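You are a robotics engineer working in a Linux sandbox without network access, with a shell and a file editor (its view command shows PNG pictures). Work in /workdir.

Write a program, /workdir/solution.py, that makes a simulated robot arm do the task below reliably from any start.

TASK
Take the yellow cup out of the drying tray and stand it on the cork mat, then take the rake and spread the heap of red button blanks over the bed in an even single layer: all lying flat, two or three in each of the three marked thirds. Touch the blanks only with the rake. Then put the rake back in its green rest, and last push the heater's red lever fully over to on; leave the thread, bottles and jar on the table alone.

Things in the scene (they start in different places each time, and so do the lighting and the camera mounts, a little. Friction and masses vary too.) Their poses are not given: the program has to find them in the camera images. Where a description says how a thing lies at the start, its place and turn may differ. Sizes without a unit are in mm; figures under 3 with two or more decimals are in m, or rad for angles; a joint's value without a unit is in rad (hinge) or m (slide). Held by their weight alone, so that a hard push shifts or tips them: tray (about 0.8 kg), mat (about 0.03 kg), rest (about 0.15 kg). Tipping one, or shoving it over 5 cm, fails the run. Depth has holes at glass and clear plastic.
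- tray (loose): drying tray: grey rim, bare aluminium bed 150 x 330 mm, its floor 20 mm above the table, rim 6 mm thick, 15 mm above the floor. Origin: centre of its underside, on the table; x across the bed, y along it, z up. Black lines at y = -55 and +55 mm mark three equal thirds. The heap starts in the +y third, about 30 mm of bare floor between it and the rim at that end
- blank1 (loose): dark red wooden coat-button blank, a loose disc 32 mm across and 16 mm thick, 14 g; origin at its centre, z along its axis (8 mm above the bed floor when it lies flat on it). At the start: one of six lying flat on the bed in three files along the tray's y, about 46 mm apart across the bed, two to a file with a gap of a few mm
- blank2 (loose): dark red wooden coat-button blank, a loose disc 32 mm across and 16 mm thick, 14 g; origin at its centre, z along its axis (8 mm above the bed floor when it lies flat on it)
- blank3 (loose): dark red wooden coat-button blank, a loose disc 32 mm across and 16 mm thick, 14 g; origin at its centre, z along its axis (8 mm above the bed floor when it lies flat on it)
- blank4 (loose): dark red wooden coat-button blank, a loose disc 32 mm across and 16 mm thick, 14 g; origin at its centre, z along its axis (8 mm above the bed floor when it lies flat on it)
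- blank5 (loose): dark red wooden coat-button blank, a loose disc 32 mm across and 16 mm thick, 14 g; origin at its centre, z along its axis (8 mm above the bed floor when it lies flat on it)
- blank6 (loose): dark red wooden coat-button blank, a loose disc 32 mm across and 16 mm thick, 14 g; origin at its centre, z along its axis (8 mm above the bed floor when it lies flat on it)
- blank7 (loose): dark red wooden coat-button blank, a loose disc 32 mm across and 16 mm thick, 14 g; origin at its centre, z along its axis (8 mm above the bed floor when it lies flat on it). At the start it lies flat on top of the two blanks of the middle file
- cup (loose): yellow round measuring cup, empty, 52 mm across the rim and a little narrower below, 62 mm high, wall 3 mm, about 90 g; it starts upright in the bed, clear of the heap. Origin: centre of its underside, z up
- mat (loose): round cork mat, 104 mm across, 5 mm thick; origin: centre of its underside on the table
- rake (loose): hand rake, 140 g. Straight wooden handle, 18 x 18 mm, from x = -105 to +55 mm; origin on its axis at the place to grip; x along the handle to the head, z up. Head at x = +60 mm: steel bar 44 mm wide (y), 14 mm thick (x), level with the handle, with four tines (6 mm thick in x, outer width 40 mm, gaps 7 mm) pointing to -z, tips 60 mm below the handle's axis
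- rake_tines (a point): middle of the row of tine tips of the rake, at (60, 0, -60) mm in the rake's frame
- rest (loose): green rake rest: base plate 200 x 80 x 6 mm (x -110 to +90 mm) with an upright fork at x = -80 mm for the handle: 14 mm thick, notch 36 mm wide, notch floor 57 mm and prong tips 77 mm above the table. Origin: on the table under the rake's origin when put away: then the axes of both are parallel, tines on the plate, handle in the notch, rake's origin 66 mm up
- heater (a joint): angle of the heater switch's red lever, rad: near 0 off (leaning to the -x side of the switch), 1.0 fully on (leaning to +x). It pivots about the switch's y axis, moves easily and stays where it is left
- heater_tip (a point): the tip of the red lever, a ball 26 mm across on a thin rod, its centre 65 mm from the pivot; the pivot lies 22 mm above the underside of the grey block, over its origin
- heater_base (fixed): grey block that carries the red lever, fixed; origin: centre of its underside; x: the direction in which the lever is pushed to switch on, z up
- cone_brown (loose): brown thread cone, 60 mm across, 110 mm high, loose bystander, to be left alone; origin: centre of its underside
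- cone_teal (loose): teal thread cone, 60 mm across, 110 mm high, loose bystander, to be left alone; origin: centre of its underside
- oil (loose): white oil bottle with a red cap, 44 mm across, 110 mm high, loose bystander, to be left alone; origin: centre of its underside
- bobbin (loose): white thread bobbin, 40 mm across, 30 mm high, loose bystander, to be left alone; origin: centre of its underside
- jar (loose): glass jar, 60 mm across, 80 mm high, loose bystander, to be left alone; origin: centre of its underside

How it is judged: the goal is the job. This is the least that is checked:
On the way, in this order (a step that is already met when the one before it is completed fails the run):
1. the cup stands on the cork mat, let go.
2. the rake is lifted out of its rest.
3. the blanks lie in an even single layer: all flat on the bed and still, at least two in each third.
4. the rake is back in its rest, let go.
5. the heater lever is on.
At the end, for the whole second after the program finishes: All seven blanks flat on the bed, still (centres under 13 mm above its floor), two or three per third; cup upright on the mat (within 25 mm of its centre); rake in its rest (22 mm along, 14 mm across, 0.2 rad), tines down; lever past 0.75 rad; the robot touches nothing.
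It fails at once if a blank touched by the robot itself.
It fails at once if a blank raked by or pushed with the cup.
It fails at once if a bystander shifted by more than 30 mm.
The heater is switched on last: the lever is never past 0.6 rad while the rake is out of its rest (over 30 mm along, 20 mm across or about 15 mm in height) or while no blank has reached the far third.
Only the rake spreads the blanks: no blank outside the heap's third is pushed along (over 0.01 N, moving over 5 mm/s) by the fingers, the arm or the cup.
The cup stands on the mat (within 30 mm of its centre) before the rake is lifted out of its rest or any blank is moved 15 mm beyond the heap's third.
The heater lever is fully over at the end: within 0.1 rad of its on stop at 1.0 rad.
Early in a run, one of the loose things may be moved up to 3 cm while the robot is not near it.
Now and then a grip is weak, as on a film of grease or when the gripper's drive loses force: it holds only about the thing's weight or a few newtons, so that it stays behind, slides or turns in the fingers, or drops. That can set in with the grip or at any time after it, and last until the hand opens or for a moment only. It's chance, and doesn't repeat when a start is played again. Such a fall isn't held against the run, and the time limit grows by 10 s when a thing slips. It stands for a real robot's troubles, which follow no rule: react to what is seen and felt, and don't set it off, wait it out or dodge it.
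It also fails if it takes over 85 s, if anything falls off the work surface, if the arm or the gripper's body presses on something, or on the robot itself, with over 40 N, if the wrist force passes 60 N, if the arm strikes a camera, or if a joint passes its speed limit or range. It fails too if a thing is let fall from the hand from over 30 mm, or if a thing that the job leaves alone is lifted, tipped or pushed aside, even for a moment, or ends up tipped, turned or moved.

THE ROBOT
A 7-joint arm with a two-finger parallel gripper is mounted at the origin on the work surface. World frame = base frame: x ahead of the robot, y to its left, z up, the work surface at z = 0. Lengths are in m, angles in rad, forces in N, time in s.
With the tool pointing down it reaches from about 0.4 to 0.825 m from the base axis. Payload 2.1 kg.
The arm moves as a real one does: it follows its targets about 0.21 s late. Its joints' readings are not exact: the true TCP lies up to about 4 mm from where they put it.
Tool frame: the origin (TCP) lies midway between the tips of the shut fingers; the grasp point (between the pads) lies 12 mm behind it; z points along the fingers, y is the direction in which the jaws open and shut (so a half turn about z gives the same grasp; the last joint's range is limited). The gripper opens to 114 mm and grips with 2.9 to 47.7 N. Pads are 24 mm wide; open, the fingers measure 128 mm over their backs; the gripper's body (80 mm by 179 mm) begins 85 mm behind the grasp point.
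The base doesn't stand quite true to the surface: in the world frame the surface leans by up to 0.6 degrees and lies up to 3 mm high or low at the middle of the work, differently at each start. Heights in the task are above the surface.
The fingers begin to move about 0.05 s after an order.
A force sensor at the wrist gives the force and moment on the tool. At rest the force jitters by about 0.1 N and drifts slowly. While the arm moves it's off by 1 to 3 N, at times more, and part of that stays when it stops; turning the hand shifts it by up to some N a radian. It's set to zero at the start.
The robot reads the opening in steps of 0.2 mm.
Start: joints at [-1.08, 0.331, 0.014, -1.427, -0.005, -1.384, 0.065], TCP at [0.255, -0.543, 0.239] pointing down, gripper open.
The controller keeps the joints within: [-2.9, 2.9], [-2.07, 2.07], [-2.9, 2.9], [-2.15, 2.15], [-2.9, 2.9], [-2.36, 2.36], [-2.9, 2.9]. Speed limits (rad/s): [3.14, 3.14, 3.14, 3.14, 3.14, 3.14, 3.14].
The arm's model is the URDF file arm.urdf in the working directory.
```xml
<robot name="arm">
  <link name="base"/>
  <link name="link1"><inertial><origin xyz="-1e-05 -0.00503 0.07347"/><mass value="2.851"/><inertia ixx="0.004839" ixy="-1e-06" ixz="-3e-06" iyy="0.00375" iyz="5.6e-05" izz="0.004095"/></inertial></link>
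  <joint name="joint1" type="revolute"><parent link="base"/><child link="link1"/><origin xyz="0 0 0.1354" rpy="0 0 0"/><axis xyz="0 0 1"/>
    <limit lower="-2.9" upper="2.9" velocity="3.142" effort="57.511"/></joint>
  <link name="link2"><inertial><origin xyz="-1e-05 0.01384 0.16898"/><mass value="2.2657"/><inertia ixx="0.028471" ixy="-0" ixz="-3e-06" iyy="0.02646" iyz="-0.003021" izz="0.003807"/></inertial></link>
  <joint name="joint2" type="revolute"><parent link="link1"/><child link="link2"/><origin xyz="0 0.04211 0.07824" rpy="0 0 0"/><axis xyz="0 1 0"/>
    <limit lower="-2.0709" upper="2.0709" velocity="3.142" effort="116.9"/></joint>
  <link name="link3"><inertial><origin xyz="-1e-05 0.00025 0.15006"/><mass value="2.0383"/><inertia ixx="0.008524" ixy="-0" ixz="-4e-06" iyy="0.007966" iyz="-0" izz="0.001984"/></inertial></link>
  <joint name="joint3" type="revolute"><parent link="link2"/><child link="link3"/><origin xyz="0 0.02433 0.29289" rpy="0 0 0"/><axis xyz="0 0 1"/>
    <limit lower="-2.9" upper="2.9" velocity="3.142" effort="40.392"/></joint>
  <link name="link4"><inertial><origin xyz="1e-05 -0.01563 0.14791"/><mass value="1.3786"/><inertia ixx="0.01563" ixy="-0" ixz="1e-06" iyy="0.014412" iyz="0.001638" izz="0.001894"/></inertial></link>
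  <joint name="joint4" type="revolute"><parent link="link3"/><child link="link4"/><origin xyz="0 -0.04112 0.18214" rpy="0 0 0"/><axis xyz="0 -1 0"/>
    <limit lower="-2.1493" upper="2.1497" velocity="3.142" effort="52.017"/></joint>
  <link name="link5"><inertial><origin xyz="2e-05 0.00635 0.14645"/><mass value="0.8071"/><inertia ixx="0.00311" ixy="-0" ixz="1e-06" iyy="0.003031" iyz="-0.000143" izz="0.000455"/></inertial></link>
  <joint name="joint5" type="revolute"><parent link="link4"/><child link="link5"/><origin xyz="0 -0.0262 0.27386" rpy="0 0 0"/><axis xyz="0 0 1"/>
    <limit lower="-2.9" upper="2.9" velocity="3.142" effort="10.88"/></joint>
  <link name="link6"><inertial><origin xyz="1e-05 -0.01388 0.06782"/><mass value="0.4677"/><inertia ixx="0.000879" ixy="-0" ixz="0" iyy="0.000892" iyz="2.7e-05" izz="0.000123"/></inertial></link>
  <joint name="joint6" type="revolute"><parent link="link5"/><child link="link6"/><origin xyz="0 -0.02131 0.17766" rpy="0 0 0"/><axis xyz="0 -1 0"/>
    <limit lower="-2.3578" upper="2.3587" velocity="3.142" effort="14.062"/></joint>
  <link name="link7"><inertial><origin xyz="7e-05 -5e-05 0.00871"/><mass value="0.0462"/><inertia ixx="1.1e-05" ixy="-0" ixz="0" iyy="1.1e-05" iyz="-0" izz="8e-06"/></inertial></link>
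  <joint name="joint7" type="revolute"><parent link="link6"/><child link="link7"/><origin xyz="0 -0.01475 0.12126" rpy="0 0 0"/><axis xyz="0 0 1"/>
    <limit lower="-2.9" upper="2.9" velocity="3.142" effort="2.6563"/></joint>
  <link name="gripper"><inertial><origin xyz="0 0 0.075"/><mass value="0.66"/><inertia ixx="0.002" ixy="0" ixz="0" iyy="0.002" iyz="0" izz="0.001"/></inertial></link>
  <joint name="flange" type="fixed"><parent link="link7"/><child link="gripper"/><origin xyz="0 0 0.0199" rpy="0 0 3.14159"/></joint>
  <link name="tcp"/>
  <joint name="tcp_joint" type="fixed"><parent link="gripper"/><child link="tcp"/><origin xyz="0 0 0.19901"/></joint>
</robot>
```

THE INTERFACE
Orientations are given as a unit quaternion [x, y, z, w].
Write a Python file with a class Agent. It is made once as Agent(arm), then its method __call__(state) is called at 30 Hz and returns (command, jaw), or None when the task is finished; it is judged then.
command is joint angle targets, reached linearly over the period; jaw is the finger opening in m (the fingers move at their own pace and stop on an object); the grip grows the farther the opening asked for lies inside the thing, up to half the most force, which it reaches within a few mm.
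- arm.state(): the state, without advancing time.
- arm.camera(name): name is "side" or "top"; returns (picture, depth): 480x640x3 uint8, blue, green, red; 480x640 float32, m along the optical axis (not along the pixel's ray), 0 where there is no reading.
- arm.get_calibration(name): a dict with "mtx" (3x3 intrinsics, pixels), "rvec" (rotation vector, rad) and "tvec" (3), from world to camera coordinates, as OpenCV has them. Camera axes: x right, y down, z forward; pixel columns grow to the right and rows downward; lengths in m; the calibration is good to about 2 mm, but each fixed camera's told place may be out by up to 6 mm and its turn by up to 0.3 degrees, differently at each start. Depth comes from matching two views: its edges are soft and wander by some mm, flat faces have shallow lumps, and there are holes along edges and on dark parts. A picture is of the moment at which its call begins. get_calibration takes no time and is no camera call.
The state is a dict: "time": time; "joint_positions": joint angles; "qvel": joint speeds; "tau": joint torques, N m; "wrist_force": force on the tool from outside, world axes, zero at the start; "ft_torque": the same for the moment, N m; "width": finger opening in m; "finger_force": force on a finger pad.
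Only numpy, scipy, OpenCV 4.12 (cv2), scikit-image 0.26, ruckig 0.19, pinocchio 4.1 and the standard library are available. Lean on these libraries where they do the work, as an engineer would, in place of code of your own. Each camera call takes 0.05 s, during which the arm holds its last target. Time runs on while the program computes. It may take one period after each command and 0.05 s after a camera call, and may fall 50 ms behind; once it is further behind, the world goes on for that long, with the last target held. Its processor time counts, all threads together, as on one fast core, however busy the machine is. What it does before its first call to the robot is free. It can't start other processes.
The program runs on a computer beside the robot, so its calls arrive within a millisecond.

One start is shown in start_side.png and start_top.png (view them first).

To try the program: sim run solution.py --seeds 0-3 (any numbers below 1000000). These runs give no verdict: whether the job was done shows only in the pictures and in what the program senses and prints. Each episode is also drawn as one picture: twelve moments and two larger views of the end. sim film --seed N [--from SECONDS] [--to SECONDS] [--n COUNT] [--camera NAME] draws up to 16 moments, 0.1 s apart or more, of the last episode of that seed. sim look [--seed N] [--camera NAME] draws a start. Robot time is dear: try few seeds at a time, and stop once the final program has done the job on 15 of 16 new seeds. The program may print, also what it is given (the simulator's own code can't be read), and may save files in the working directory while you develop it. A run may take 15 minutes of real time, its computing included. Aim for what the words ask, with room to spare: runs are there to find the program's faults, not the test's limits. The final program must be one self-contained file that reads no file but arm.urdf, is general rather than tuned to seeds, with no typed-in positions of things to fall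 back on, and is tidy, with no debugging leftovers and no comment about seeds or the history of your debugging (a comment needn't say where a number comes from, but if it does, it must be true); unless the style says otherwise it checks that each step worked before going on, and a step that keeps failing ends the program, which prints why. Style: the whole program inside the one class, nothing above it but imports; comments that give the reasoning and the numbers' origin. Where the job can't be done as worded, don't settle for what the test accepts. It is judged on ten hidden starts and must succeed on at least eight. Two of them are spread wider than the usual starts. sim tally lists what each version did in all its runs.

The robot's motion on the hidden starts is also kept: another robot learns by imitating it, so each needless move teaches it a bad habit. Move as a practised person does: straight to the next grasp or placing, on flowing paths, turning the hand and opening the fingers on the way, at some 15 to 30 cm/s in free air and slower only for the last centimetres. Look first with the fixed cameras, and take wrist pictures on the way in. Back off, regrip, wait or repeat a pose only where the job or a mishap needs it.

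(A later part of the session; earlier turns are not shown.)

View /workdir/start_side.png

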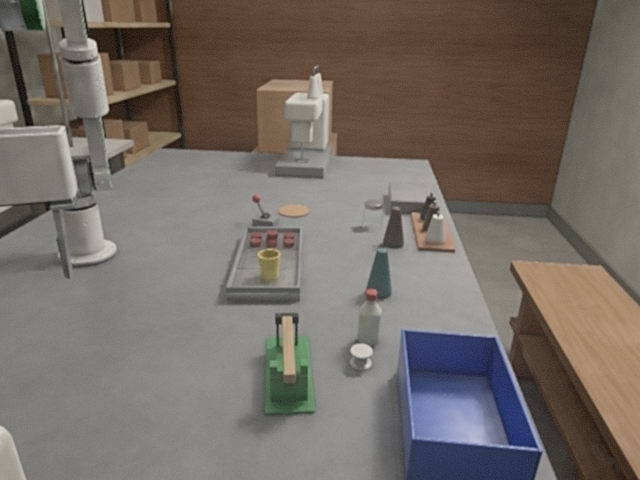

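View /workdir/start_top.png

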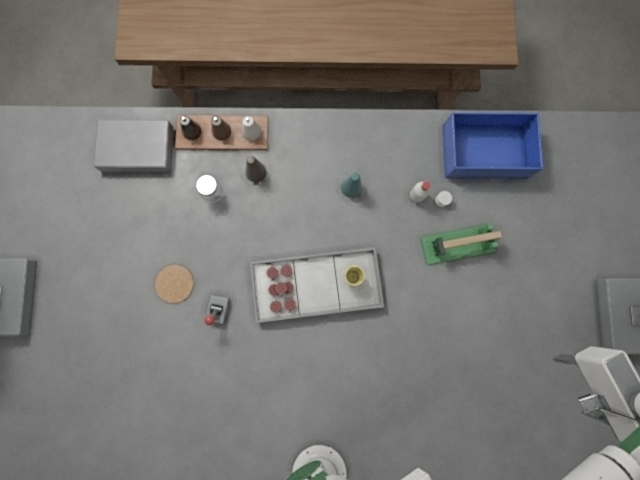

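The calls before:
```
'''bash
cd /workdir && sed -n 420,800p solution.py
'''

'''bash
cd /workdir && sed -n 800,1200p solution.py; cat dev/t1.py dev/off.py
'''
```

```text
    def is_even(self, flat, raised):
        """All flat, and two or three in each third even if the lines are 8 mm from where they seem."""
        return len(flat) == 7 and not raised and all(
            set(self.count(flat, shifts)) <= {2, 3} for shifts in product((-0.008, 0.008), repeat=2))

    def stroke(self, points, across, heights, speed):
        """A stroke with the tines' row square to `across`; `room` is the handle's distance from tall things."""
        now = self.pose_of(self.placement(self.pose, roll=np.pi) * self.held.grip.inverse())[3] - self.tray[2]
        facing = self.nearest(across, now)
        points = np.c_[points, np.broadcast_to(heights, len(points))]
        path = np.linspace(points[0, :2], points[-1, :2], 12)
        handle = np.vstack([path - back * self.unit(facing) for back in np.arange(0, 0.17, 0.02)])
        # The fingertips pass 46 mm above the tine tips, the handle 51 mm.
        tall = self.obstacles[self.obstacles[:, 2] > self.FLOOR + points[:, 2].min() + 0.035, :2]
        room = cdist(self.to_world(self.tray, handle), tall).min(initial=1)
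        return SimpleNamespace(points=points, facing=facing, speed=speed, room=room)

    def heap_strokes(self, flat, raised):
        """Three strokes for the heap as it starts; none if the blanks lie otherwise.

        The top blank is swept into the middle third, one outer file follows it, and the other goes to
        the far third. The long stroke comes last because it ends nearest to the rest.
        """
        files = [flat[flat[:, 0] * side > 0.025] for side in (-1, 1)]
        if len(raised) != 1 or len(flat) != 6 or self.count(flat)[2] != 6 or any(len(f) != 2 for f in files):
            return []
        entry = (flat[:, 1].max() + self.RADIUS + self.BED[1]) / 2    # midway between heap and rim

        def draw(file, end):
            # Of two blanks pushed in line, the front one veers off the way it leans. A short swerve
            # inwards makes that outwards, where the rim holds it; the tines then run 32 mm from the
            # rim, which is between the two even when they come to lie side by side.
            rear, front = file[np.argsort(-file[:, 1])]
            side, x = np.sign(rear[0]), min(abs(rear[0]), 0.048)
            swerve = np.clip(1.5 * (0.004 - abs(front[0]) + abs(rear[0])), 0, 0.01)
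            touch = rear[1] + self.RADIUS + 0.003
            points = [(x, entry), (x, touch), (x - swerve, touch - 0.03), (0.043, max(end, 0.02)), (0.043, end)]
            stroke = self.stroke(np.array(points[:4 + (end < 0.02)]) * [side, 1], np.pi / 2, self.LOW, 0.13)
            stroke.swerve = swerve
            return stroke

        # The ends leave the rear blank 30 mm inside the far third, or 40 mm inside the middle one.
        long = [draw(file, -0.066) for file in files]
        far = min((0, 1), key=lambda i: long[i].swerve + 10 * max(0, 0.035 - long[i].room))
        # Pushed off slowly a blank tips onto its rim; at this speed it lands flat.
        x = (raised[0].xy[0] + np.median(flat[:, 0])) / 2
        knock = self.stroke([(x, entry), (x, 0.02)], np.pi / 2, self.HIGH, 0.26)
        strokes = [knock, draw(files[1 - far], 0.034), long[far]]
        if min(stroke.room for stroke in strokes) < 0.018:
            raise self.Failure("something tall stands in the way of the rake's handle")
        return strokes

    def flatten_stroke(self, flat, blank):
        """A brisk stroke above the flat blanks that sends this one to where there is room to fall."""
        if blank.axle is None:
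            run, heights, speed = (-0.045, 0.055), self.HIGH, 0.24
        else:
            # On its rim it would only slide on a smooth bed, unless struck near its top (32 mm) by tines
            # that rise, so that their friction lifts its back. The run-up is what that speed needs.
            run, heights, speed = (-0.07, -0.036, 0.055), (0.021, 0.021, 0.039), 0.32
        best, lowest = None, np.inf
        for heading in np.radians(np.arange(0, 360, 15)):
            way = self.unit(heading)
            landing = blank.xy + np.outer([0.03, 0.045, 0.06, 0.075], way)
            crowding = np.maximum(0.036 - cdist(landing, flat).min(axis=1, initial=1), 0)
            crowding += np.maximum(abs(landing) - self.BED + self.RADIUS, 0).sum(axis=1)
            stroke = self.stroke(blank.xy + np.outer(run, way), heading, heights, speed)
            cost = crowding @ [3, 3, 2, 1] + 0.02 * abs(way[0]) + 10 * max(0, 0.035 - stroke.room)
            if blank.axle is not None:    # pushed across its axle it rolls
                cost += 0.5 * (1 - abs(way @ blank.axle))
            if cost < lowest:
                best, lowest = stroke, cost
        return best

    def unevenness(self, along):
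        """How far blanks at these places along the bed (last axis) have yet to go to lie well."""
        along = np.sort(along, axis=-1)
        bands = np.array([[-0.125, -0.075], [-0.035, 0.035], [0.075, 0.149]])    # 20 mm clear of the lines
        costs = []
        for counts in ((3, 2, 2), (2, 3, 2), (2, 2, 3)):
            low, high = np.repeat(bands, counts, axis=0).T
            out = abs(along - np.clip(along, low, high))
            costs.append((0.3 * out + np.clip(4 * (out - 0.006), 0, 0.04)).sum(axis=-1))
        return np.min(costs, axis=0)

    def push_stroke(self, flat):
        """The best straight push, found by playing many through with discs that shove one another."""
        turns = np.radians([0, 10, -10, 22, -22, 36, -36, 52, -52])
        first, heading, aside = np.array(list(product(
            range(len(flat)), np.r_[turns + np.pi / 2, turns - np.pi / 2], (0, -0.006, 0.006, -0.012, 0.012)))).T
        way, row = self.unit(heading).T, self.unit(heading + np.pi / 2).T
        start = flat[first.astype(int)] - 0.027 * way + aside[:, None] * row    # 8 mm behind the blank

        def from_tines(discs, middle, row):
            offset = discs - middle[:, None]
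            return offset - np.clip((offset * row[:, None]).sum(axis=2, keepdims=True), -0.017, 0.017) * row[:, None]

        def on_bed(middle, row):
            return (abs(middle) + 0.017 * abs(row) < self.BED - 0.008).all(axis=1)

        fits = on_bed(start, row) & (np.linalg.norm(from_tines(flat[None], start, row), axis=2).min(axis=1) > 0.023)
        first, heading, aside, way, row, start = (a[fits] for a in (first, heading, aside, way, row, start))
        discs = np.repeat(flat[None], len(start), axis=0)
        others = np.arange(len(flat)) != first[:, None]
        alive = np.ones(len(start), bool)
        lengths, costs = np.arange(0.005, 0.24, 0.005), []
        for length in lengths:
            middle = start + length * way
            gap = from_tines(discs, middle, row)
            apart = np.linalg.norm(gap, axis=2, keepdims=True) + 1e-9
            discs = discs + gap / apart * np.maximum(self.RADIUS + 0.003 - apart, 0)
            for _ in range(3):
                gap = discs[:, :, None] - discs[:, None]
                apart = np.hypot(gap[..., 0], gap[..., 1]) + 1e-9
                ahead = (discs * way[:, None]).sum(axis=2)
                overlap = np.maximum(2 * self.RADIUS - apart, 0) * (ahead[:, :, None] > ahead[:, None])
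                free = discs + np.einsum("nijk,nij->nik", gap, overlap / apart)
                discs = np.clip(free, self.RADIUS - self.BED, self.BED - self.RADIUS)
            # A stroke ends where blanks would be squeezed, or the tines come near the rim.
            alive &= on_bed(middle, row) & (overlap.max(axis=(1, 2)) < 0.003)
            alive &= np.linalg.norm(from_tines(discs, middle, row), axis=2).min(axis=1) > self.RADIUS + 0.001
            # Blanks that are shoved at second hand, or off the middle of the tines, go less surely.
            doubt = 0.05 * (np.linalg.norm(discs - flat, axis=2) * others).sum(axis=1) + 0.3 * abs(aside)
            costs.append(np.where(alive, self.unevenness(discs[..., 1]) + doubt + 0.02 * length, np.inf))
        costs = np.array(costs)
        for i in np.argsort(costs.min(axis=0))[:20]:
            if costs[:, i].min() < self.unevenness(flat[:, 1]):
                end = start[i] + lengths[costs[:, i].argmin()] * way[i]
                stroke = self.stroke([start[i], end], heading[i], self.LOW, 0.12)
                if stroke.room > 0.025:
                    return stroke
        raise self.Failure("no stroke of the rake would make the blanks lie more evenly")

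    # ------------------------------------------------------------------ the hand

    def keep_off_blanks(self, view, goal, name):
        """A thing that has fallen among the blanks is left there if a finger would come down on one."""
        red = self.coloured(view, 170, 6, 60) & (view.height < 0.06)
        along, across = abs(self.to_local(np.r_[goal[:2] - self.offset, goal[3]], self.cloud(view, red)[:, :2])).T
        below = view.height[red][(along < 0.018) & (across < self.jaw / 2 + 0.012)]
        if len(below) > 5 and np.percentile(below, 80) > goal[2] - self.surface(goal) - 0.003:
            raise self.Failure(f"the {name} cannot be picked up without touching a blank")

    def grip(self, name, width):
        """Close on a thing; return the view from above that is taken while the fingers travel."""
        yield from self.wait(0.12)    # the fingers need longer to close than the arm to finish arriving
        for _ in range(3):
            self.jaw = width - 0.014    # well inside the thing: full force
            yield
            view = self.look("top")
            yield from self.wait(0.7, lambda: self.state["finger_force"] > self.FIRM)
            yield
            if abs(self.state["width"] - width) > 0.005:
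                raise self.Mishap(f"the fingers missed the {name}")
            if self.state["finger_force"] > self.FIRM:
                break
            self.say(f"the grip on the {name} is weak")
            yield from self.let_go(width + 0.016)
        else:
            raise self.Failure(f"the fingers do not grip the {name} firmly")
        self.held = SimpleNamespace(name=name, width=self.state["width"], parts=[], regrips=0,
                                    taken=self.pose, since=self.state["time"])
        return view

    def grip_gave_way_at_lift(self):
        """Whether the force on the pads has gone while the thing has hardly left its place."""
        held = self.held
        return self.state["finger_force"] < self.FIRM and self.state["time"] < held.since + 0.8 and held.regrips < 3 \
            and self.hand(self.state).translation[2] < held.taken[2] + 0.01

    def regrip(self):
        held, self.held, self.velocity = self.held, None, np.zeros(5)
        self.say(f"the grip on the {held.name} has gone weak")
        yield from self.move([(held.taken, self.NEAR, 0)], limit=20)
        yield from self.wait(0.25)
        yield from self.let_go(held.width + 0.016)
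        yield from self.grip(held.name, held.width)
        held.since, held.regrips, self.held = self.held.since, held.regrips + 1, held

    def let_go(self, opening):
        self.held, self.jaw = None, opening
        clear = min(self.state["width"] + 0.012, opening - 0.002)
        yield from self.wait(0.8, lambda: self.state["width"] > clear)
        if self.state["width"] <= clear:
            raise self.Failure("the fingers do not open")

    def lower(self, goal, early, gate):
        """Set the held thing down by feel, going straight from `gate` above; it may touch `early` sooner."""
        # Heights are good to about 3 mm; creeping keeps the lagging arm from pressing with much over 10 N.
        legs = [(self.raised(goal, gate), 0.18, 0.008), (self.raised(goal, 0.006 + early), 0.11, 0)]
        legs = [leg for leg in legs if leg[0][2] < self.pose[2] + 0.005] or [(self.pose, self.CREEP, 0)]
        legs.append((self.raised(goal, -0.012), self.CREEP, 0))
        if not (yield from self.move(legs, limit=8, feel=(np.array([0, 0, 1]), 2.2))):
            self.say(f"the {self.held.name} was not felt to touch down")

    def step_aside(self, size):
        """Let go and take the arm out of the top camera's view of what lies within `size` of the hand."""
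        self.held, self.jaw = None, max(self.jaw, self.state["width"] + 0.03)
        x, y = self.pose[:2]
        away = -1 if y > -0.1 else 1
        y += away * (size + 0.16)
        # The wrist is a third of the way up to the camera, so it appears 1.6 times as far out as it is.
        yield from self.park(np.array([np.clip(x, 0.45, 0.6), y if y * away > 0 else y / 1.6]))

    def park(self, xy):
        """Rise, move over this point and wait for the lagging arm, and for a fallen thing to lie still."""
        goal = np.r_[xy, 0, self.nearest(np.pi / 2, self.pose[3]), 0]
        goal[2] = max(self.clear_height(self.pose, goal), 0.14)
        up = np.r_[self.pose[:2], goal[2], self.pose[3:]]
        yield from self.move([(up, self.FAST, 0.03), (goal, self.FAST, 0)], limit=30)
        yield from self.wait(0.25)

    # ------------------------------------------------------------------ motion

    def surface(self, xy):
        return self.table[:2] @ xy[:2] + self.table[2]

    def at(self, xy, height, yaw, pitch=0.0):
        """The arm's pose for a place seen by the top camera."""
        return np.r_[xy[:2] + self.offset, self.surface(xy) + height, yaw, pitch]

    @staticmethod
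    def raised(pose, by):
        return pose + np.array([0, 0, by, 0, 0])

    def clear_height(self, start, goal):
        """The lowest z at which the hand and what it holds pass over everything between two poses."""
        z = 0
        for point, radius in [(np.zeros(3), self.jaw / 2 + 0.015)] + (self.held.parts if self.held else []):
            a, b = (self.placement(pose, roll=np.pi).act(point) for pose in (start, goal))
            line, offset = (b - a)[:2], self.obstacles[:, :2] - a[:2]
            offset = offset - np.outer(np.clip(offset @ line / (line @ line + 1e-9), 0, 1), line)
            tallest = self.obstacles[np.linalg.norm(offset, axis=1) < radius + self.MARGIN, 2].max(initial=0)
            z = max(z, tallest + self.MARGIN + max(start[2] - a[2], goal[2] - b[2]))
        return z + max(self.surface(start), self.surface(goal))

    def route(self, goal, rise, drop):
        """Legs to the goal: straight up by `rise`, over what is in the way, straight down by `drop`."""
        start = self.pose + self.ease
        midway = (start + goal) / 2
        # With the hand pointing down the elbow reaches its limit 0.4 m from the base: go round that.
        ends = min(np.linalg.norm(start[:2]), np.linalg.norm(goal[:2]))
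        midway[:2] *= max(1, min(0.45, ends + 0.02) / np.linalg.norm(midway[:2]))
        cruise = max(self.clear_height(start, midway), self.clear_height(midway, goal))
        up, over = start.copy(), goal.copy()
        up[2] = max(cruise, start[2] + 1.6 * rise)
        over[2] = max(cruise, goal[2] + drop + 0.025)
        midway[2] = (up[2] + over[2]) / 2
        climbs = up[2] > start[2] + 0.005
        return [(self.raised(start, rise), self.FAST, 0.005) if rise else None,
                (up, self.FAST, 0.05) if climbs else None,
                (midway, self.FAST, 0.1),
                (over, self.FAST, 0.05),
                (self.raised(goal, drop), 0.2, 0),
                (goal, self.NEAR, 0)]

    def plan(self, legs):
        """Times and poses along the legs, corners rounded, going on smoothly from the present motion."""
        scale = np.array([1, 1, 1, self.TURN_ARM, self.TURN_ARM])
        corners, speeds, cuts = [self.pose * scale], [], [0.0]
        legs = [(pose * scale, speed, cut) for pose, speed, cut in filter(None, legs)]
        moving = np.linalg.norm(self.velocity * scale)
        if moving > 0.01:
            lead = 0.6 * moving ** 2 / self.ACCEL    # a little over the braking distance
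            way = self.velocity * scale / moving
            ahead = (legs[0][0] - corners[0]) @ way
            lead = min(lead, 0.8 * ahead) if ahead > 0.7 * np.linalg.norm(legs[0][0] - corners[0]) else lead
            legs.insert(0, (corners[0] + way * lead, moving, lead))
        for point, speed, cut in legs:
            if np.linalg.norm(point - corners[-1]) > 1e-3:
                corners.append(point)
                speeds.append(speed)
                cuts.append(cut)
        if not speeds:
            return np.array([0, self.PERIOD]), np.array([self.pose, self.pose])
        corners, cuts = np.array(corners), np.r_[cuts[:-1], 0]
        lengths = np.linalg.norm(np.diff(corners, axis=0), axis=1)
        ways = np.diff(corners, axis=0) / lengths[:, None]
        share = np.minimum(1, lengths / (cuts[:-1] + cuts[1:] + 1e-9))    # two roundings share a short leg
        points, limits, grain = [corners[:1]], [speeds[:1]], 4e-4
        for i, way in enumerate(ways):
            corner, cut = corners[i + 1], cuts[i + 1]
            enter = corner - way * cut * share[i]
            n = int(np.linalg.norm(enter - points[-1][-1]) / grain)
            if n:
                points.append(np.linspace(points[-1][-1], enter, n + 1)[1:])
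                limits.append(np.full(n, speeds[i]))
            if cut:
                leave = corner + ways[i + 1] * cut * share[i + 1]
                n = int(cut * (share[i] + share[i + 1]) / grain) + 2
                u = np.linspace(0, 1, n + 1)[1:, None]
                points.append((1 - u) ** 2 * enter + 2 * u * (1 - u) * corner + u ** 2 * leave)
                limits.append(np.linspace(speeds[i], speeds[i + 1], n))
        points, limits = np.vstack(points), np.concatenate(limits)
        steps = np.linalg.norm(np.diff(points, axis=0), axis=1) + 1e-9
        bend = np.linalg.norm(np.diff(np.diff(points, axis=0) / steps[:, None], axis=0), axis=1) / steps[1:]
        # Squared speed: capped by each leg and each bend, then by speeding up and by braking.
        square = np.minimum(limits ** 2, np.r_[max(moving, 0.005) ** 2, self.ACCEL / (bend + 1e-6), 0])
        gain = 2 * self.ACCEL * np.r_[0, np.cumsum(steps)]
        square = np.minimum.accumulate(square - gain) + gain
        square = np.minimum.accumulate((square + gain)[::-1])[::-1] - gain
        speed = np.sqrt(np.maximum(square, 0))
        return np.r_[0, np.cumsum(2 * steps / (speed[1:] + speed[:-1]))], points / scale

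    def move(self, legs, upto=None, limit=10, feel=None):
        """Follow the legs, or leave them in mid-flight at the one numbered `upto` to take a picture.

        A force over `limit` is a bump. With feel = (direction, force), such a force on the last leg
        ends the move, and True is returned.
        """
        times, poses = self.plan(legs)

        def passing(leg):
            return times[np.linalg.norm(poses[:, :3] - leg[0][:3], axis=1).argmin()]

        def pose_at(time):
            return np.array([np.interp(time, times, axis) for axis in poses.T])

        end = times[-1] if upto is None else passing(legs[upto])
        feel_from = passing(legs[-2]) if feel else np.inf
        # Half of a camera call's standstill is made up before it and half after, to keep the flow.
        clock = self.HOLD / 2 * self.velocity.any()
        self.ease = np.zeros(5)
        while clock < end:
            clock += self.PERIOD
            if upto is not None and clock >= end:
                clock += self.HOLD / 2
            self.velocity = (pose_at(clock + 0.005) - pose_at(clock - 0.005)) / 0.01
            self.aim(pose_at(clock))
            yield
            if self.held and self.state["width"] < self.held.width - 0.006:
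                name, self.held = self.held.name, None
                raise self.Mishap(f"the {name} has slipped out of the fingers")
            if self.held and self.grip_gave_way_at_lift():
                yield from self.regrip()
                return (yield from self.move(legs, upto, limit, feel))
            # The sensor's offset wanders by a few newtons, so a push is read against the last second.
            forces = np.array(self.forces)
            push = forces[-2:].mean(axis=0) - np.median(forces, axis=0)
            felt = clock > feel_from and push[:len(feel[0])] @ feel[0] > feel[1]
            if felt or np.linalg.norm(push) > limit:
                # The target has run ahead of the arm; taking it back ends the pressing.
                self.velocity = np.zeros(5)
                self.aim(self.pose_of(self.hand(self.state)))
                if felt:
                    return True
                raise self.Mishap(f"bumped into something with {np.linalg.norm(push):.0f} N")
        if upto is None:
            self.velocity = np.zeros(5)
        return False

    def halt(self):
        speed = np.linalg.norm(self.velocity[:3])
        yield from self.move([(self.pose + self.velocity * 0.8 * speed / self.ACCEL, self.FAST, 0)])

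    def wait(self, seconds, until=lambda: False):
        end = self.state["time"] + seconds
        while self.state["time"] < end and not until():
            yield

    def aim(self, pose):
        """Set the joint targets for a pose of the hand, by Newton steps from the last targets."""
        goal = self.placement(pose, roll=np.pi)
        weight = np.array([1, 1, 1, 0.1, 0.1, 0.1])    # at the edge of reach, tilt rather than miss
        low, high = self.model.lowerPositionLimit + 0.05, self.model.upperPositionLimit - 0.05
        high[3] = -0.2    # never straighten the elbow
        q = self.q
        for _ in range(4):
            jac = pin.computeFrameJacobian(self.model, self.data, q, self.tcp, pin.LOCAL_WORLD_ALIGNED)
            now = pin.updateFramePlacement(self.model, self.data, self.tcp)
            error = weight * np.r_[goal.translation - now.translation, pin.log3(goal.rotation @ now.rotation.T)]
            jac = weight[:, None] * jac
            jac[:, 2] = 0    # the spare joint stays put, which keeps the elbow up
            for _ in range(2):    # the second pass does without the joints that the first drove to a limit
                step = jac.T @ np.linalg.solve(jac @ jac.T + 1e-5 * np.eye(6), error)
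                jac[:, (q + step < low) | (q + step > high)] = 0
            q = np.clip(q + step, low, high)
        step = q - self.q
        self.q = self.q + step / max(1, abs(step).max() / (2.5 * self.PERIOD))    # the limit is 3.14 rad/s
        self.pose = pose
```

```text

    def hand(self, state):
        pin.framesForwardKinematics(self.model, self.data, np.asarray(state["joint_positions"], float))
        return self.data.oMf[self.tcp].copy()

    # ------------------------------------------------------------------ geometry

    @staticmethod
    def placement(pose, roll=0.0):
        """A pose as a transform; the hand, whose z points down, has a roll of pi."""
        return pin.SE3(pin.rpy.rpyToMatrix(roll, pose[4], pose[3]), np.array(pose[:3], float))

    def pose_of(self, placement):
        """A transform as a pose, with the yaw that keeps the last joint within half a turn of zero."""
        _, pitch, yaw = pin.rpy.matrixToRpy(placement.rotation)
        x, y, z = placement.translation
        return np.array([x, y, z, self.nearest(yaw, np.arctan2(y, x), 2 * np.pi), pitch])

    @staticmethod
    def unit(angle):
        return np.array([np.cos(angle), np.sin(angle)])

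    @staticmethod
    def nearest(angle, to, period=np.pi):
        return to + (angle - to + period / 2) % period - period / 2

    def to_world(self, frame, points):
        return np.asarray(points) @ [self.unit(frame[2]), self.unit(frame[2] + np.pi / 2)] + frame[:2]

    def to_local(self, frame, points):
        return (points - frame[:2]) @ np.transpose([self.unit(frame[2]), self.unit(frame[2] + np.pi / 2)])

    def off_box(self, frame, size, points):
        """How far points lie outside (+) or inside (-) a rectangle's outline."""
        return (abs(self.to_local(frame, points)) - np.divide(size, 2)).max(axis=1)

    def fit_box(self, points, size, rough=None):
        """The frame of a rectangle fitted to an outline, and the share of the outline that agrees."""
        centre, sides, degrees = cv2.minAreaRect(np.float32(points if rough is None else rough))
        guess = np.r_[centre, np.radians(degrees) + ((sides[0] > sides[1]) != (size[0] > size[1])) * np.pi / 2, 0]
        # The fourth unknown is the blur, which swells or shrinks an outline all round.
        fit = least_squares(lambda p: self.off_box(p, size, points) - p[3], guess, loss="cauchy",
                            f_scale=0.002, x_scale=[1, 1, 10, 1], max_nfev=15)
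        return fit.x[:3], np.mean(abs(fit.fun) < 0.004) * (abs(fit.x[3]) < 0.006)

    # ------------------------------------------------------------------ pictures

    def make_camera(self, name):
        calibration = self.arm.get_calibration(name)
        rotation = cv2.Rodrigues(np.asarray(calibration["rvec"], float))[0]
        to_pixel = np.asarray(calibration["mtx"], float) @ rotation
        to_ray = np.linalg.inv(to_pixel)
        v, u = np.mgrid[:480, :640]
        return SimpleNamespace(centre=-rotation.T @ np.ravel(calibration["tvec"]), to_pixel=to_pixel, to_ray=to_ray,
                               focal=calibration["mtx"][0][0],
                               rays=np.float32(np.dstack([u, v, np.ones_like(u)]) @ to_ray.T), plane=None)

    @staticmethod
    def fit_table(cam, picture, depth):
        """The table as this camera sees it (z = plane . [x, y, 1]), and the gains that make it mid grey."""
        points = (cam.centre + cam.rays[::4, ::4] * depth[::4, ::4, None]).reshape(-1, 3)
        near = (points[:, 0] > 0.25) & (np.hypot(points[:, 0], points[:, 1]) < 0.85) & (abs(points[:, 2]) < 0.02)
        points, colours = points[near], picture[::4, ::4].reshape(-1, 3)[near]
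        terms = np.c_[points[:, :2], np.ones(len(points))]
        keep = np.ones(len(points), bool)
        for _ in range(4):
            cam.plane = np.linalg.lstsq(terms[keep], points[keep, 2], rcond=None)[0]
            keep = abs(points[:, 2] - terms @ cam.plane) < 0.006    # twice the noise of the depth
        cam.gain = 128 / np.median(colours[keep], axis=0)
        cam.normal = np.r_[-cam.plane[:2], 1]
        cam.above = cam.centre @ cam.normal - cam.plane[2]
        cam.fall = cam.rays @ np.float32(cam.normal)

    def look(self, name):
        cam = self.cameras[name]
        hand = self.hand(self.arm.state())
        picture, depth = self.arm.camera(name)
        if cam.plane is None:
            self.fit_table(cam, picture, depth)
        picture = cv2.transform(picture, np.diag(cam.gain))
        hue, sat, value = cv2.split(cv2.cvtColor(picture, cv2.COLOR_BGR2HSV))
        height = np.where(depth > 0, np.float32(cam.above) + cam.fall * depth, np.float32(np.nan))
        return SimpleNamespace(cam=cam, hand=hand, picture=picture, hue=hue, sat=sat, value=value,
                               depth=depth, height=height)

    @staticmethod
    def coloured(view, low, high, sat=45):
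        """Mask of an OpenCV hue range. As measured: red 0, cork 13, wood 16, yellow 21, green 63."""
        above, below = view.hue >= low, view.hue <= high
        return (above & below if low < high else above | below) & (view.sat > sat)

    @staticmethod
    def cloud(view, pixels):
        depth = view.depth[pixels]
        return (view.cam.centre + view.cam.rays[pixels] * depth[:, None])[depth > 0]

    @staticmethod
    def unproject(cam, pixels, height):
        pixels = np.atleast_2d(pixels)
        rays = np.c_[pixels, np.ones(len(pixels))] @ cam.to_ray.T
        return cam.centre[:2] + rays[:, :2] * ((height - cam.above) / (rays @ cam.normal))[:, None]

    @staticmethod
    def project(cam, xy, height):
        xy = np.atleast_2d(xy)
        pixels = (np.c_[xy, height + xy @ cam.plane[:2] + cam.plane[2]] - cam.centre) @ cam.to_pixel.T
        return pixels[:, :2] / pixels[:, 2:]

    def overhead(self, view, layer, frame, half, height):
        """A layer of the view on a level rectangle, in 1 mm cells, rows along the frame's x."""
        cells = np.round(2000 * np.asarray(half)).astype(int)
        signs = np.array([[-1, -1], [1, -1], [1, 1], [-1, 1]])
        pixels = self.project(view.cam, self.to_world(frame, signs * half), height)
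        warp = cv2.getPerspectiveTransform(np.float32((signs + 1) / 2 * cells)[:, ::-1].copy(), np.float32(pixels))
        return cv2.warpPerspective(np.float32(layer), warp, (cells[1] + 1, cells[0] + 1),
                                   flags=cv2.INTER_LINEAR | cv2.WARP_INVERSE_MAP)

    @staticmethod
    def covered(gain, pixels):
        """The sum of `gain` inside the convex outline of these points."""
        hull = cv2.convexHull(np.int32(16 * pixels))
        return cv2.sumElems(gain * cv2.fillConvexPoly(np.zeros(gain.shape, np.uint8), hull, 1, shift=4))[0]

    def blobs(self, view, mask, least):
        """The patches of a mask that have `least` pixels and lie on the table within the arm's reach."""
        found = []
        for contour in cv2.findContours(np.uint8(mask), cv2.RETR_EXTERNAL, cv2.CHAIN_APPROX_NONE)[0]:
            if len(contour) < 12 or cv2.contourArea(contour) < least:
                continue
            u, v, w, h = cv2.boundingRect(contour)
            rows, cols = np.nonzero(cv2.drawContours(np.zeros((h, w), np.uint8), [contour], 0, 1, -1, offset=(-u, -v)))
            pixels = (rows + v, cols + u)
            heights = view.height[pixels][view.depth[pixels] > 0]
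            if len(heights) < 5:
                continue
            low, height, top = np.percentile(heights, [10, 50, 90])
            outline, middle = contour[:, 0], np.array([cols.mean() + u, rows.mean() + v])
            xy = self.unproject(view.cam, middle, height)[0]
            if low > -0.02 and np.linalg.norm(xy) < 0.9:
                sides = cv2.minAreaRect(np.float32(self.unproject(view.cam, outline, height)))[1]
                found.append(SimpleNamespace(pixels=pixels, outline=outline, middle=middle, xy=xy, height=height,
                                             top=top, length=max(sides), width=min(sides),
                                             hue=np.median(view.hue[pixels])))
        return sorted(found, key=lambda blob: -len(blob.pixels[0]))

    # ------------------------------------------------------------------ finding things

    def cup_blob(self, view, hue):
        # The rake's handle comes close in hue, but is long and never as saturated.
        for blob in self.blobs(view, self.coloured(view, hue, 34, 35), 100):
            if 0.035 < blob.width and 0.02 < blob.top < 0.18 and np.percentile(view.sat[blob.pixels], 90) > 90:
                return blob
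        return None

    @staticmethod
    def under_arm(view, blob):
        """Whether the arm, the only thing over 0.15 m tall, borders on the patch and so may hide a part."""
        arm = cv2.dilate(np.uint8(view.height > 0.15), np.ones((9, 9)))
        return arm[blob.outline[:, 1], blob.outline[:, 0]].sum() > 3

    def find_cup(self, view):
        """Its middle, the height of what it is on, and the way its mouth points (None if it stands)."""
        blob = self.cup_blob(view, self.cup_hue)
        if blob is None or self.under_arm(view, blob):
            return None
        in_tray = self.off_box(self.tray, 2 * self.BED, blob.xy[None])[0] < 0
        base = self.FLOOR if in_tray else self.MAT * (np.linalg.norm(blob.xy - self.mat) < 0.052)
        inner = np.linalg.norm(np.transpose(blob.pixels)[:, ::-1] - blob.middle, axis=1) < 5
        low, middle = np.nanpercentile(view.height[blob.pixels][inner], [20, 50])
        # Standing, its middle shows its floor or low on its inside; lying, a hump 48 mm high.
        if low < base + 0.03:
            return SimpleNamespace(xy=self.unproject(view.cam, blob.middle, base + 0.043)[0], base=base, mouth=None)
        if middle > base + 0.054:    # on blanks or across the rim
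            base = middle - 0.046
        # Turn a tapered tube about the patch's middle until its outline fits.
        xy = self.unproject(view.cam, blob.middle, base + 0.024)[0]
        tube = np.array([(end, radius * np.cos(a), base + radius * (1 + np.sin(a)))
                         for end, radius in ((-0.031, 0.022), (0.031, 0.026)) for a in np.arange(0, 2 * np.pi, 0.4)])
        corner = np.maximum(blob.outline.min(axis=0) - 5, 0)
        window = tuple(slice(at, at + 45) for at in corner[::-1])
        yellow = (self.coloured(view, self.cup_hue, 34, 0) * view.sat)[window]
        gain = np.float32(yellow - 0.6 * np.median(view.sat[blob.pixels]))
        fits = []
        for mouth in np.arange(0, 2 * np.pi, 0.08):
            pixels = self.project(view.cam, self.to_world(np.r_[xy, mouth], tube[:, :2]), tube[:, 2])
            moments = cv2.moments(cv2.convexHull(np.float32(pixels)))
            shift = blob.middle - np.array([moments["m10"], moments["m01"]]) / moments["m00"]
            fits.append((self.covered(gain, pixels + shift - corner), mouth, *shift))
        _, mouth, *shift = max(fits)
        return SimpleNamespace(xy=self.unproject(view.cam, blob.middle + shift, base + 0.024)[0], base=base, mouth=mouth)

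    def cup_from_side(self, view):
        """The middle of the cup's near wall as (x, y, height)."""
        blob = self.cup_blob(view, self.cup_hue)
        if blob is None:
            return None
        depth = view.depth[blob.pixels]
        point = view.cam.centre + view.cam.to_ray @ np.r_[blob.middle, 1] * np.median(depth[depth > 0])
        return np.r_[point[:2], point @ view.cam.normal - view.cam.plane[2]]

    def cup_foot(self, view):
        seen = self.cup_from_side(view)
        return None if seen is None or self.cup_bias is None else seen - self.cup_bias

    def mat_blob(self, view, hue):
        for blob in self.blobs(view, self.coloured(view, 7, hue), 150):
            # At first it is whole; later a part of it will do, near where it was.
            if blob.height < 0.02 and 0.07 < blob.length < 0.116 and (
                    blob.width > 0.09 if self.mat is None else np.linalg.norm(blob.xy - self.mat) < 0.09):
                return blob
        return None

    def find_mat(self, view):
        blob = self.mat_blob(view, self.cup_hue)
        if blob is None:
            return None
        # Only the outline against the bare table is the mat's own: the rest is the cup's or the arm's.
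        covered = cv2.dilate(cv2.morphologyEx(np.uint8(~(view.height < 0.045)), cv2.MORPH_OPEN, np.ones((2, 2))), None)
        outline = blob.outline[covered[blob.outline[:, 1], blob.outline[:, 0]] == 0]
        if len(outline) < 30:    # of about 110
            return None
        # It runs through the last pixels inside, 1 mm short of the 52 mm radius.
        points = self.unproject(view.cam, outline, self.MAT)
        fit = least_squares(lambda centre: np.linalg.norm(points - centre, axis=1) - 0.051,
                            blob.xy if self.mat is None else self.mat, loss="cauchy", f_scale=0.002)
        return fit.x if np.sum(abs(fit.fun) < 0.003) > max(28, len(points) / 2) else None

    def find_tray(self, view):
        """Grey on grey, so found by height: the wander of its long outline averages out."""
        mask = cv2.morphologyEx(np.uint8((view.height > 0.012) & (view.height < 0.1)), cv2.MORPH_CLOSE, np.ones((3, 3)))
        red = self.coloured(view, 170, 6)
        for blob in self.blobs(view, cv2.morphologyEx(mask, cv2.MORPH_OPEN, np.ones((3, 3))), 4000):
            reds = np.transpose(blob.pixels)[red[blob.pixels], ::-1]
            if blob.height > 0.035 or len(reds) < 200:
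                continue
            # A window 85 mm wide fits the tray but none of the neighbours that may have merged with it.
            core = np.zeros_like(mask)
            core[blob.pixels] = 1
            core = cv2.findNonZero(cv2.erode(core, cv2.getStructuringElement(cv2.MORPH_ELLIPSE, (31, 31))))
            if core is None:
                continue
            tray, share = self.fit_box(self.unproject(view.cam, blob.outline, 0.028), 2 * self.BED + 0.012,
                                       rough=self.unproject(view.cam, core[:, 0], 0.028))
            if self.tray is not None:
                tray[2] = self.nearest(tray[2], self.tray[2])
                if (abs(tray - self.tray) < [0.004, 0.004, 0.025]).all():    # not moved: only scatter
                    tray = (tray + self.tray) / 2
            elif self.to_local(tray, self.unproject(view.cam, reds, 0.03))[:, 1].mean() < 0:
                tray[2] += np.pi    # the heap marks the +y end
            if share > 0.5:
                return tray
        return None

    def find_blanks(self, view):
        """The centres of the flat blanks, and the blanks that lie on others, lean or stand on their rim."""
        half = self.BED + 0.01
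        redness = self.overhead(view, np.float32(view.picture) @ np.float32([0.5, -1.5, 1]), self.tray, half, 0.029)
        mask = redness > max(0.5 * np.percentile(redness, 95), 10)    # the blanks cover 8 % of the window
        height = self.overhead(view, np.nan_to_num(view.height, nan=0.033), self.tray, half, 0.036)
        height = cv2.GaussianBlur(height, (0, 0), 3)
        disc = np.float32(cv2.getStructuringElement(cv2.MORPH_ELLIPSE, (33, 33)))
        disc /= disc.sum()
        left = np.float32(mask)    # red that no blank accounts for yet
        filled = cv2.filter2D(left, -1, disc)

        def patches(where, least):
            count, labels, stats, _ = cv2.connectedComponentsWithStats(np.uint8(where))
            return [np.argwhere(labels == i)[:, ::-1] for i in range(1, count) if stats[i, cv2.CC_STAT_AREA] > least]

        # Flat blanks read 35 mm high, within 4 mm; whatever is not flat reaches 50 mm.
        tall = patches(mask & (height > 0.0425), 30)
        for patch in tall:
            cv2.circle(left, np.round(patch.mean(axis=0)).astype(int), 16, 0, -1)
        free, flat = np.uint8(filled > 0.8), []
        while len(flat) + len(tall) < 7:
            gain = (cv2.filter2D(left, -1, disc) + filled - 1) * free
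            cell = np.unravel_index(gain.argmax(), gain.shape)[::-1]
            if gain.max() < 0.2:
                break
            flat.append(cell)
            cv2.circle(left, cell, 16, 0, -1)
            cv2.circle(free, cell, 26, 0, -1)
        if len(flat) + len(tall) < 7:    # on its rim a blank is a narrow bar, which the depth may miss
            tall += patches(cv2.erode(left, np.ones((7, 7))), 100)

        # Settle the circles on the outline, each part of which belongs to the nearest blank.
        centres = np.array(flat + [patch.mean(axis=0) for patch in tall], float).reshape(-1, 2)
        edge = np.argwhere(mask & (cv2.erode(np.uint8(mask), None) == 0))[:, ::-1]
        for _ in range(6 if flat else 0):
            distance = cdist(edge, centres)
            radius = np.median(distance.min(axis=1))
            for i in range(len(flat)):
                mine = (distance.argmin(axis=1) == i) & (abs(distance[:, i] - radius) < 4)
                normals = (edge[mine] - centres[i]) / distance[mine, i, None]
                centres[i] += np.linalg.solve(normals.T @ normals + np.eye(2), normals.T @ (distance[mine, i] - radius))

        raised, red = [], np.argwhere(mask)[:, ::-1]
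        distance = cdist(red, centres)
        for i, patch in enumerate(tall, len(flat)):
            own = red[(distance.argmin(axis=1) == i) & (distance[:, i] < 24)]
            # The top of a blank on its rim is a ridge, twice as long as wide, square to its axle.
            spread, axes = np.linalg.eigh(np.cov(patch.T))
            raised.append(SimpleNamespace(xy=own.mean(axis=0)[::-1] / 1000 - half,
                                          axle=axes[::-1, 0] if spread[0] < 0.42 * spread[1] else None))
        return centres[:len(flat), ::-1] / 1000 - half, raised

    def find_rest(self, view):
        for blob in self.blobs(view, self.coloured(view, 45, 78), 700):
            fork = np.transpose(blob.pixels)[view.height[blob.pixels] > 0.04, ::-1]
            # A first sighting only tells which way to go, so that one may be partly hidden.
            whole = blob.length > 0.185 and not self.under_arm(view, blob)
            if blob.height < 0.03 and blob.length < 0.26 and len(fork) > 10 and (whole or self.rest is None):
                plate, share = self.fit_box(self.unproject(view.cam, blob.outline, 0.006), (0.2, 0.08))
                if np.median(self.to_local(plate, self.unproject(view.cam, fork, 0.06))[:, 0]) > 0:
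                    plate[2] += np.pi
                if share > 0.3:    # the rest of the outline is the fork's and the handle's
                    return np.r_[self.to_world(plate, [0.01, 0]), plate[2]]
        return None

    def find_rake(self, view):
        """The rake, in its rest or wherever it has fallen, from the 158 mm of wood behind its head."""
        self.update("rest", self.find_rest(view))
        for blob in self.blobs(view, self.coloured(view, 10, 27, 35), 150):
            if not (0.13 < blob.length < 0.18 and blob.width < 0.035) or self.under_arm(view, blob):
                continue
            # Its top face, as a height that rises evenly along the handle.
            pixels = np.transpose(blob.pixels)[:, ::-1] - blob.middle
            axis = np.linalg.svd(pixels, full_matrices=False)[2][0]
            heights = view.height[blob.pixels]
            known = np.isfinite(heights)
            level, rise = least_squares(lambda p: p[0] + p[1] * pixels[known] @ axis - heights[known], [blob.height, 0],
                                        loss="cauchy", f_scale=0.003, x_scale=[1, 0.03]).x
            ends = np.percentile(pixels @ axis, [0, 100])
            slope = np.arcsin(np.clip(rise * np.ptp(ends) / 0.158, -1, 1))
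            seated = abs(slope) < 0.1 and abs(level - 0.074) < 0.008 and np.linalg.norm(blob.xy - self.rest[:2]) < 0.06
            if seated:
                level, rise, slope = self.RAKE_AXIS + 0.008, 0, 0
            outline = self.unproject(view.cam, blob.outline, level - 0.004 + rise * (blob.outline - blob.middle) @ axis)
            wood, _ = self.fit_box(outline, (0.158 * np.cos(slope), 0.018))
            way = np.diff(self.unproject(view.cam, blob.middle + np.outer(ends, axis), level), axis=0)[0]
            wood[2] = self.nearest(wood[2], np.arctan2(way[1], way[0]))

            def head_at(sign):
                # Just beyond the head's end of the wood lies the dark steel bar, as high as the handle.
                bar = self.to_world(wood, [(sign * 0.086 * np.cos(slope), y) for y in np.linspace(-0.016, 0.016, 9)])
                top = level + sign * 0.086 * np.sin(slope)
                u, v = np.clip(np.round(self.project(view.cam, bar, top)).astype(int), 0, [639, 479]).T
                return -view.value[v, u].mean() / 60 + np.nan_to_num(view.height[v, u] - top, nan=-0.02).mean() / 0.04

            sign = np.sign(np.cos(wood[2] - self.rest[2])) if seated else max((1, -1), key=head_at)
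            frame = np.r_[self.to_world(wood, [sign * 0.026 * np.cos(slope), 0]), wood[2] + (sign < 0) * np.pi]
            height = level - 0.008 + sign * 0.026 * np.sin(slope)
            on_bed = self.off_box(self.tray, 2 * self.BED, self.to_world(frame, [[0.06, 0]]))[0] < 0
            return SimpleNamespace(
                frame=frame, height=height, pitch=-sign * slope,
                # On its tines the head is 57 mm up; on its side or back, at most 22 mm.
                upright=height + sign * 0.06 * np.sin(slope) - self.FLOOR * on_bed > 0.042,
                # The task allows 22 mm along, 14 mm across and 0.2 rad.
                in_rest=bool(seated and (abs(self.to_local(self.rest, frame[:2])) < [0.017, 0.011]).all()
                             and abs(self.nearest(frame[2] - self.rest[2], 0, 2 * np.pi)) < 0.15))
        return None

    def match_handle(self, trials):
        """Of trials (pitch, rise, shift right, shift down), the one whose outline best covers the held wood.

        The side camera sees the handle nearly end on, where depth is smeared but the outline's length
        tells its pitch. The shifts, in m across the line of sight, take up that camera's errors.
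        """
        view = self.look("side")
        cam, rake = view.cam, view.hand * self.held.grip.inverse()
        origin = rake.translation.copy()
        origin[2] += cam.plane @ np.r_[origin[:2], 1] - self.surface(origin)
        centre = cam.to_pixel @ (origin - cam.centre)
        scale = cam.focal / centre[2]
        corner = np.maximum(centre[:2] / centre[2] - 0.13 * scale, 0).astype(int)
        window = tuple(slice(at, at + int(0.26 * scale)) for at in corner[::-1])
        wood, depth = self.coloured(view, 6, 28, 25)[window], view.depth[window]
        gain = np.where(wood, 1, -0.7).astype(np.float32)
        # The cup and the cork pass for wood; where they lie behind, the picture says nothing.
        behind = cv2.morphologyEx(np.uint8(wood & (depth > centre[2] + 0.1)), cv2.MORPH_OPEN, np.ones((3, 3)))
        gain[wood & (cv2.dilate(behind, np.ones((9, 9))) > 0) & ~((depth > 0) & (depth < centre[2] + 0.06))] = 0
        box = np.array(list(product((-0.105, 0.053), (-0.009, 0.009), (-0.009, 0.009))))
        trials, scores = np.array(list(trials)), []
        for pitch, rise, *shift in trials:
            points = (box @ pin.rpy.rpyToMatrix(0, pitch, 0).T + [0, 0, rise]) @ rake.rotation.T + origin
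            pixels = (points - cam.centre) @ cam.to_pixel.T
            pixels = pixels[:, :2] / pixels[:, 2:] - corner + np.multiply(shift, scale)
            scores.append(self.covered(gain, pixels) / scale ** 2)
        # Where the picture is in doubt, the smallest change wins.
        return trials[np.argmax(scores - np.hypot(0.1 * trials[:, 0], trials[:, 1]) * 0.006)]

    def find_heater(self, view):
        """The switch's frame and its ball: the block is turned about the ball until it fits the raised patch."""
        best, most = None, 20
        height = self.PIVOT + self.LEVER * np.cos(self.LEAN)
        for blob in self.blobs(view, self.coloured(view, 170, 6, 60), 25):
            if not (0.06 < blob.top < 0.102 and blob.length < 0.036):    # the oil bottle's cap is at 110 mm
                continue
            ball = self.unproject(view.cam, blob.middle, height)[0]
            block = np.uint8(~(view.height < 0.011))
            edge = np.argwhere(block > cv2.erode(block, None))[:, ::-1]
from off import *
import glob
from types import SimpleNamespace as NS
for f in sorted(glob.glob('dev/data/g_*.pkl')):
    k=f.split('/g')[1][:-4]; arm,a=load(k); a.state=arm.state()
    try: v=a.survey()
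    except Exception as e: print(k,'FAIL',repr(e)); continue
    cup=a.find_cup(v); rake=a.find_rake(v); B,R=a.find_blanks(v)
    a.pose=np.r_[a.rest[:2],.05,-1.57,0]; a.held=NS(); a.set_rake_grip(a.rake_grip(a.rest[2]))
    try: S=a.heap_strokes(B,R)
    except Exception as e: S=[]; print(e)
    wood=[np.percentile(v.sat[b.pixels],30) for b in a.blobs(v,a.coloured(v,10,27,35),150) if .13<b.length<.18]
    print(k,'tray',a.tray.round(2),'heat',a.heater.round(2),'rest',a.rest.round(2),'mat',a.mat.round(2),cup.mouth,a.cup_hue,'rake',None if rake is None else (rake.in_rest,(a.to_local(a.rest,rake.frame[:2])*1000).round()),wood,len(B),len(R),'axle' if R and R[0].axle is not None else '',[round(s.room,2) for s in S],None if a.cup_bias is None else (a.cup_bias*1000).round(),None if a.ball_bias is None else a.ball_bias.round())
import sys,pickle,time,numpy as np,cv2
sys.path.insert(0,'/workdir')
from solution import Agent
np.set_printoptions(precision=4,suppress=True,linewidth=200)
class Arm:
    def __init__(s,d): s.d=d; s.i=0
    def state(s): return s.d['state']
    def get_calibration(s,n): return s.d[n+'_cal']
    def camera(s,n): return s.d[n][s.i]
def load(k):
    arm=Arm(pickle.load(open(f'/workdir/dev/data/g{k}.pkl','rb'))); return arm,Agent(arm)
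def draw(a,v,im,frame,size,h,c,off=(0,0),S=3):
    P=a.to_world(frame,np.array([[1,1],[1,-1],[-1,-1],[-1,1]])*np.array(size)/2+off)
    cv2.polylines(im,[((a.project(v.cam,P,h)+.5)*S*16-8).astype(np.int32)],True,c,1,cv2.LINE_AA,4)
def circ(a,v,im,xy,r,h,c,S=3):
    t=np.linspace(0,6.28,30);P=xy+r*np.c_[np.cos(t),np.sin(t)]
    cv2.polylines(im,[((a.project(v.cam,P,h)+.5)*S*16-8).astype(np.int32)],True,c,1,cv2.LINE_AA,4)
```

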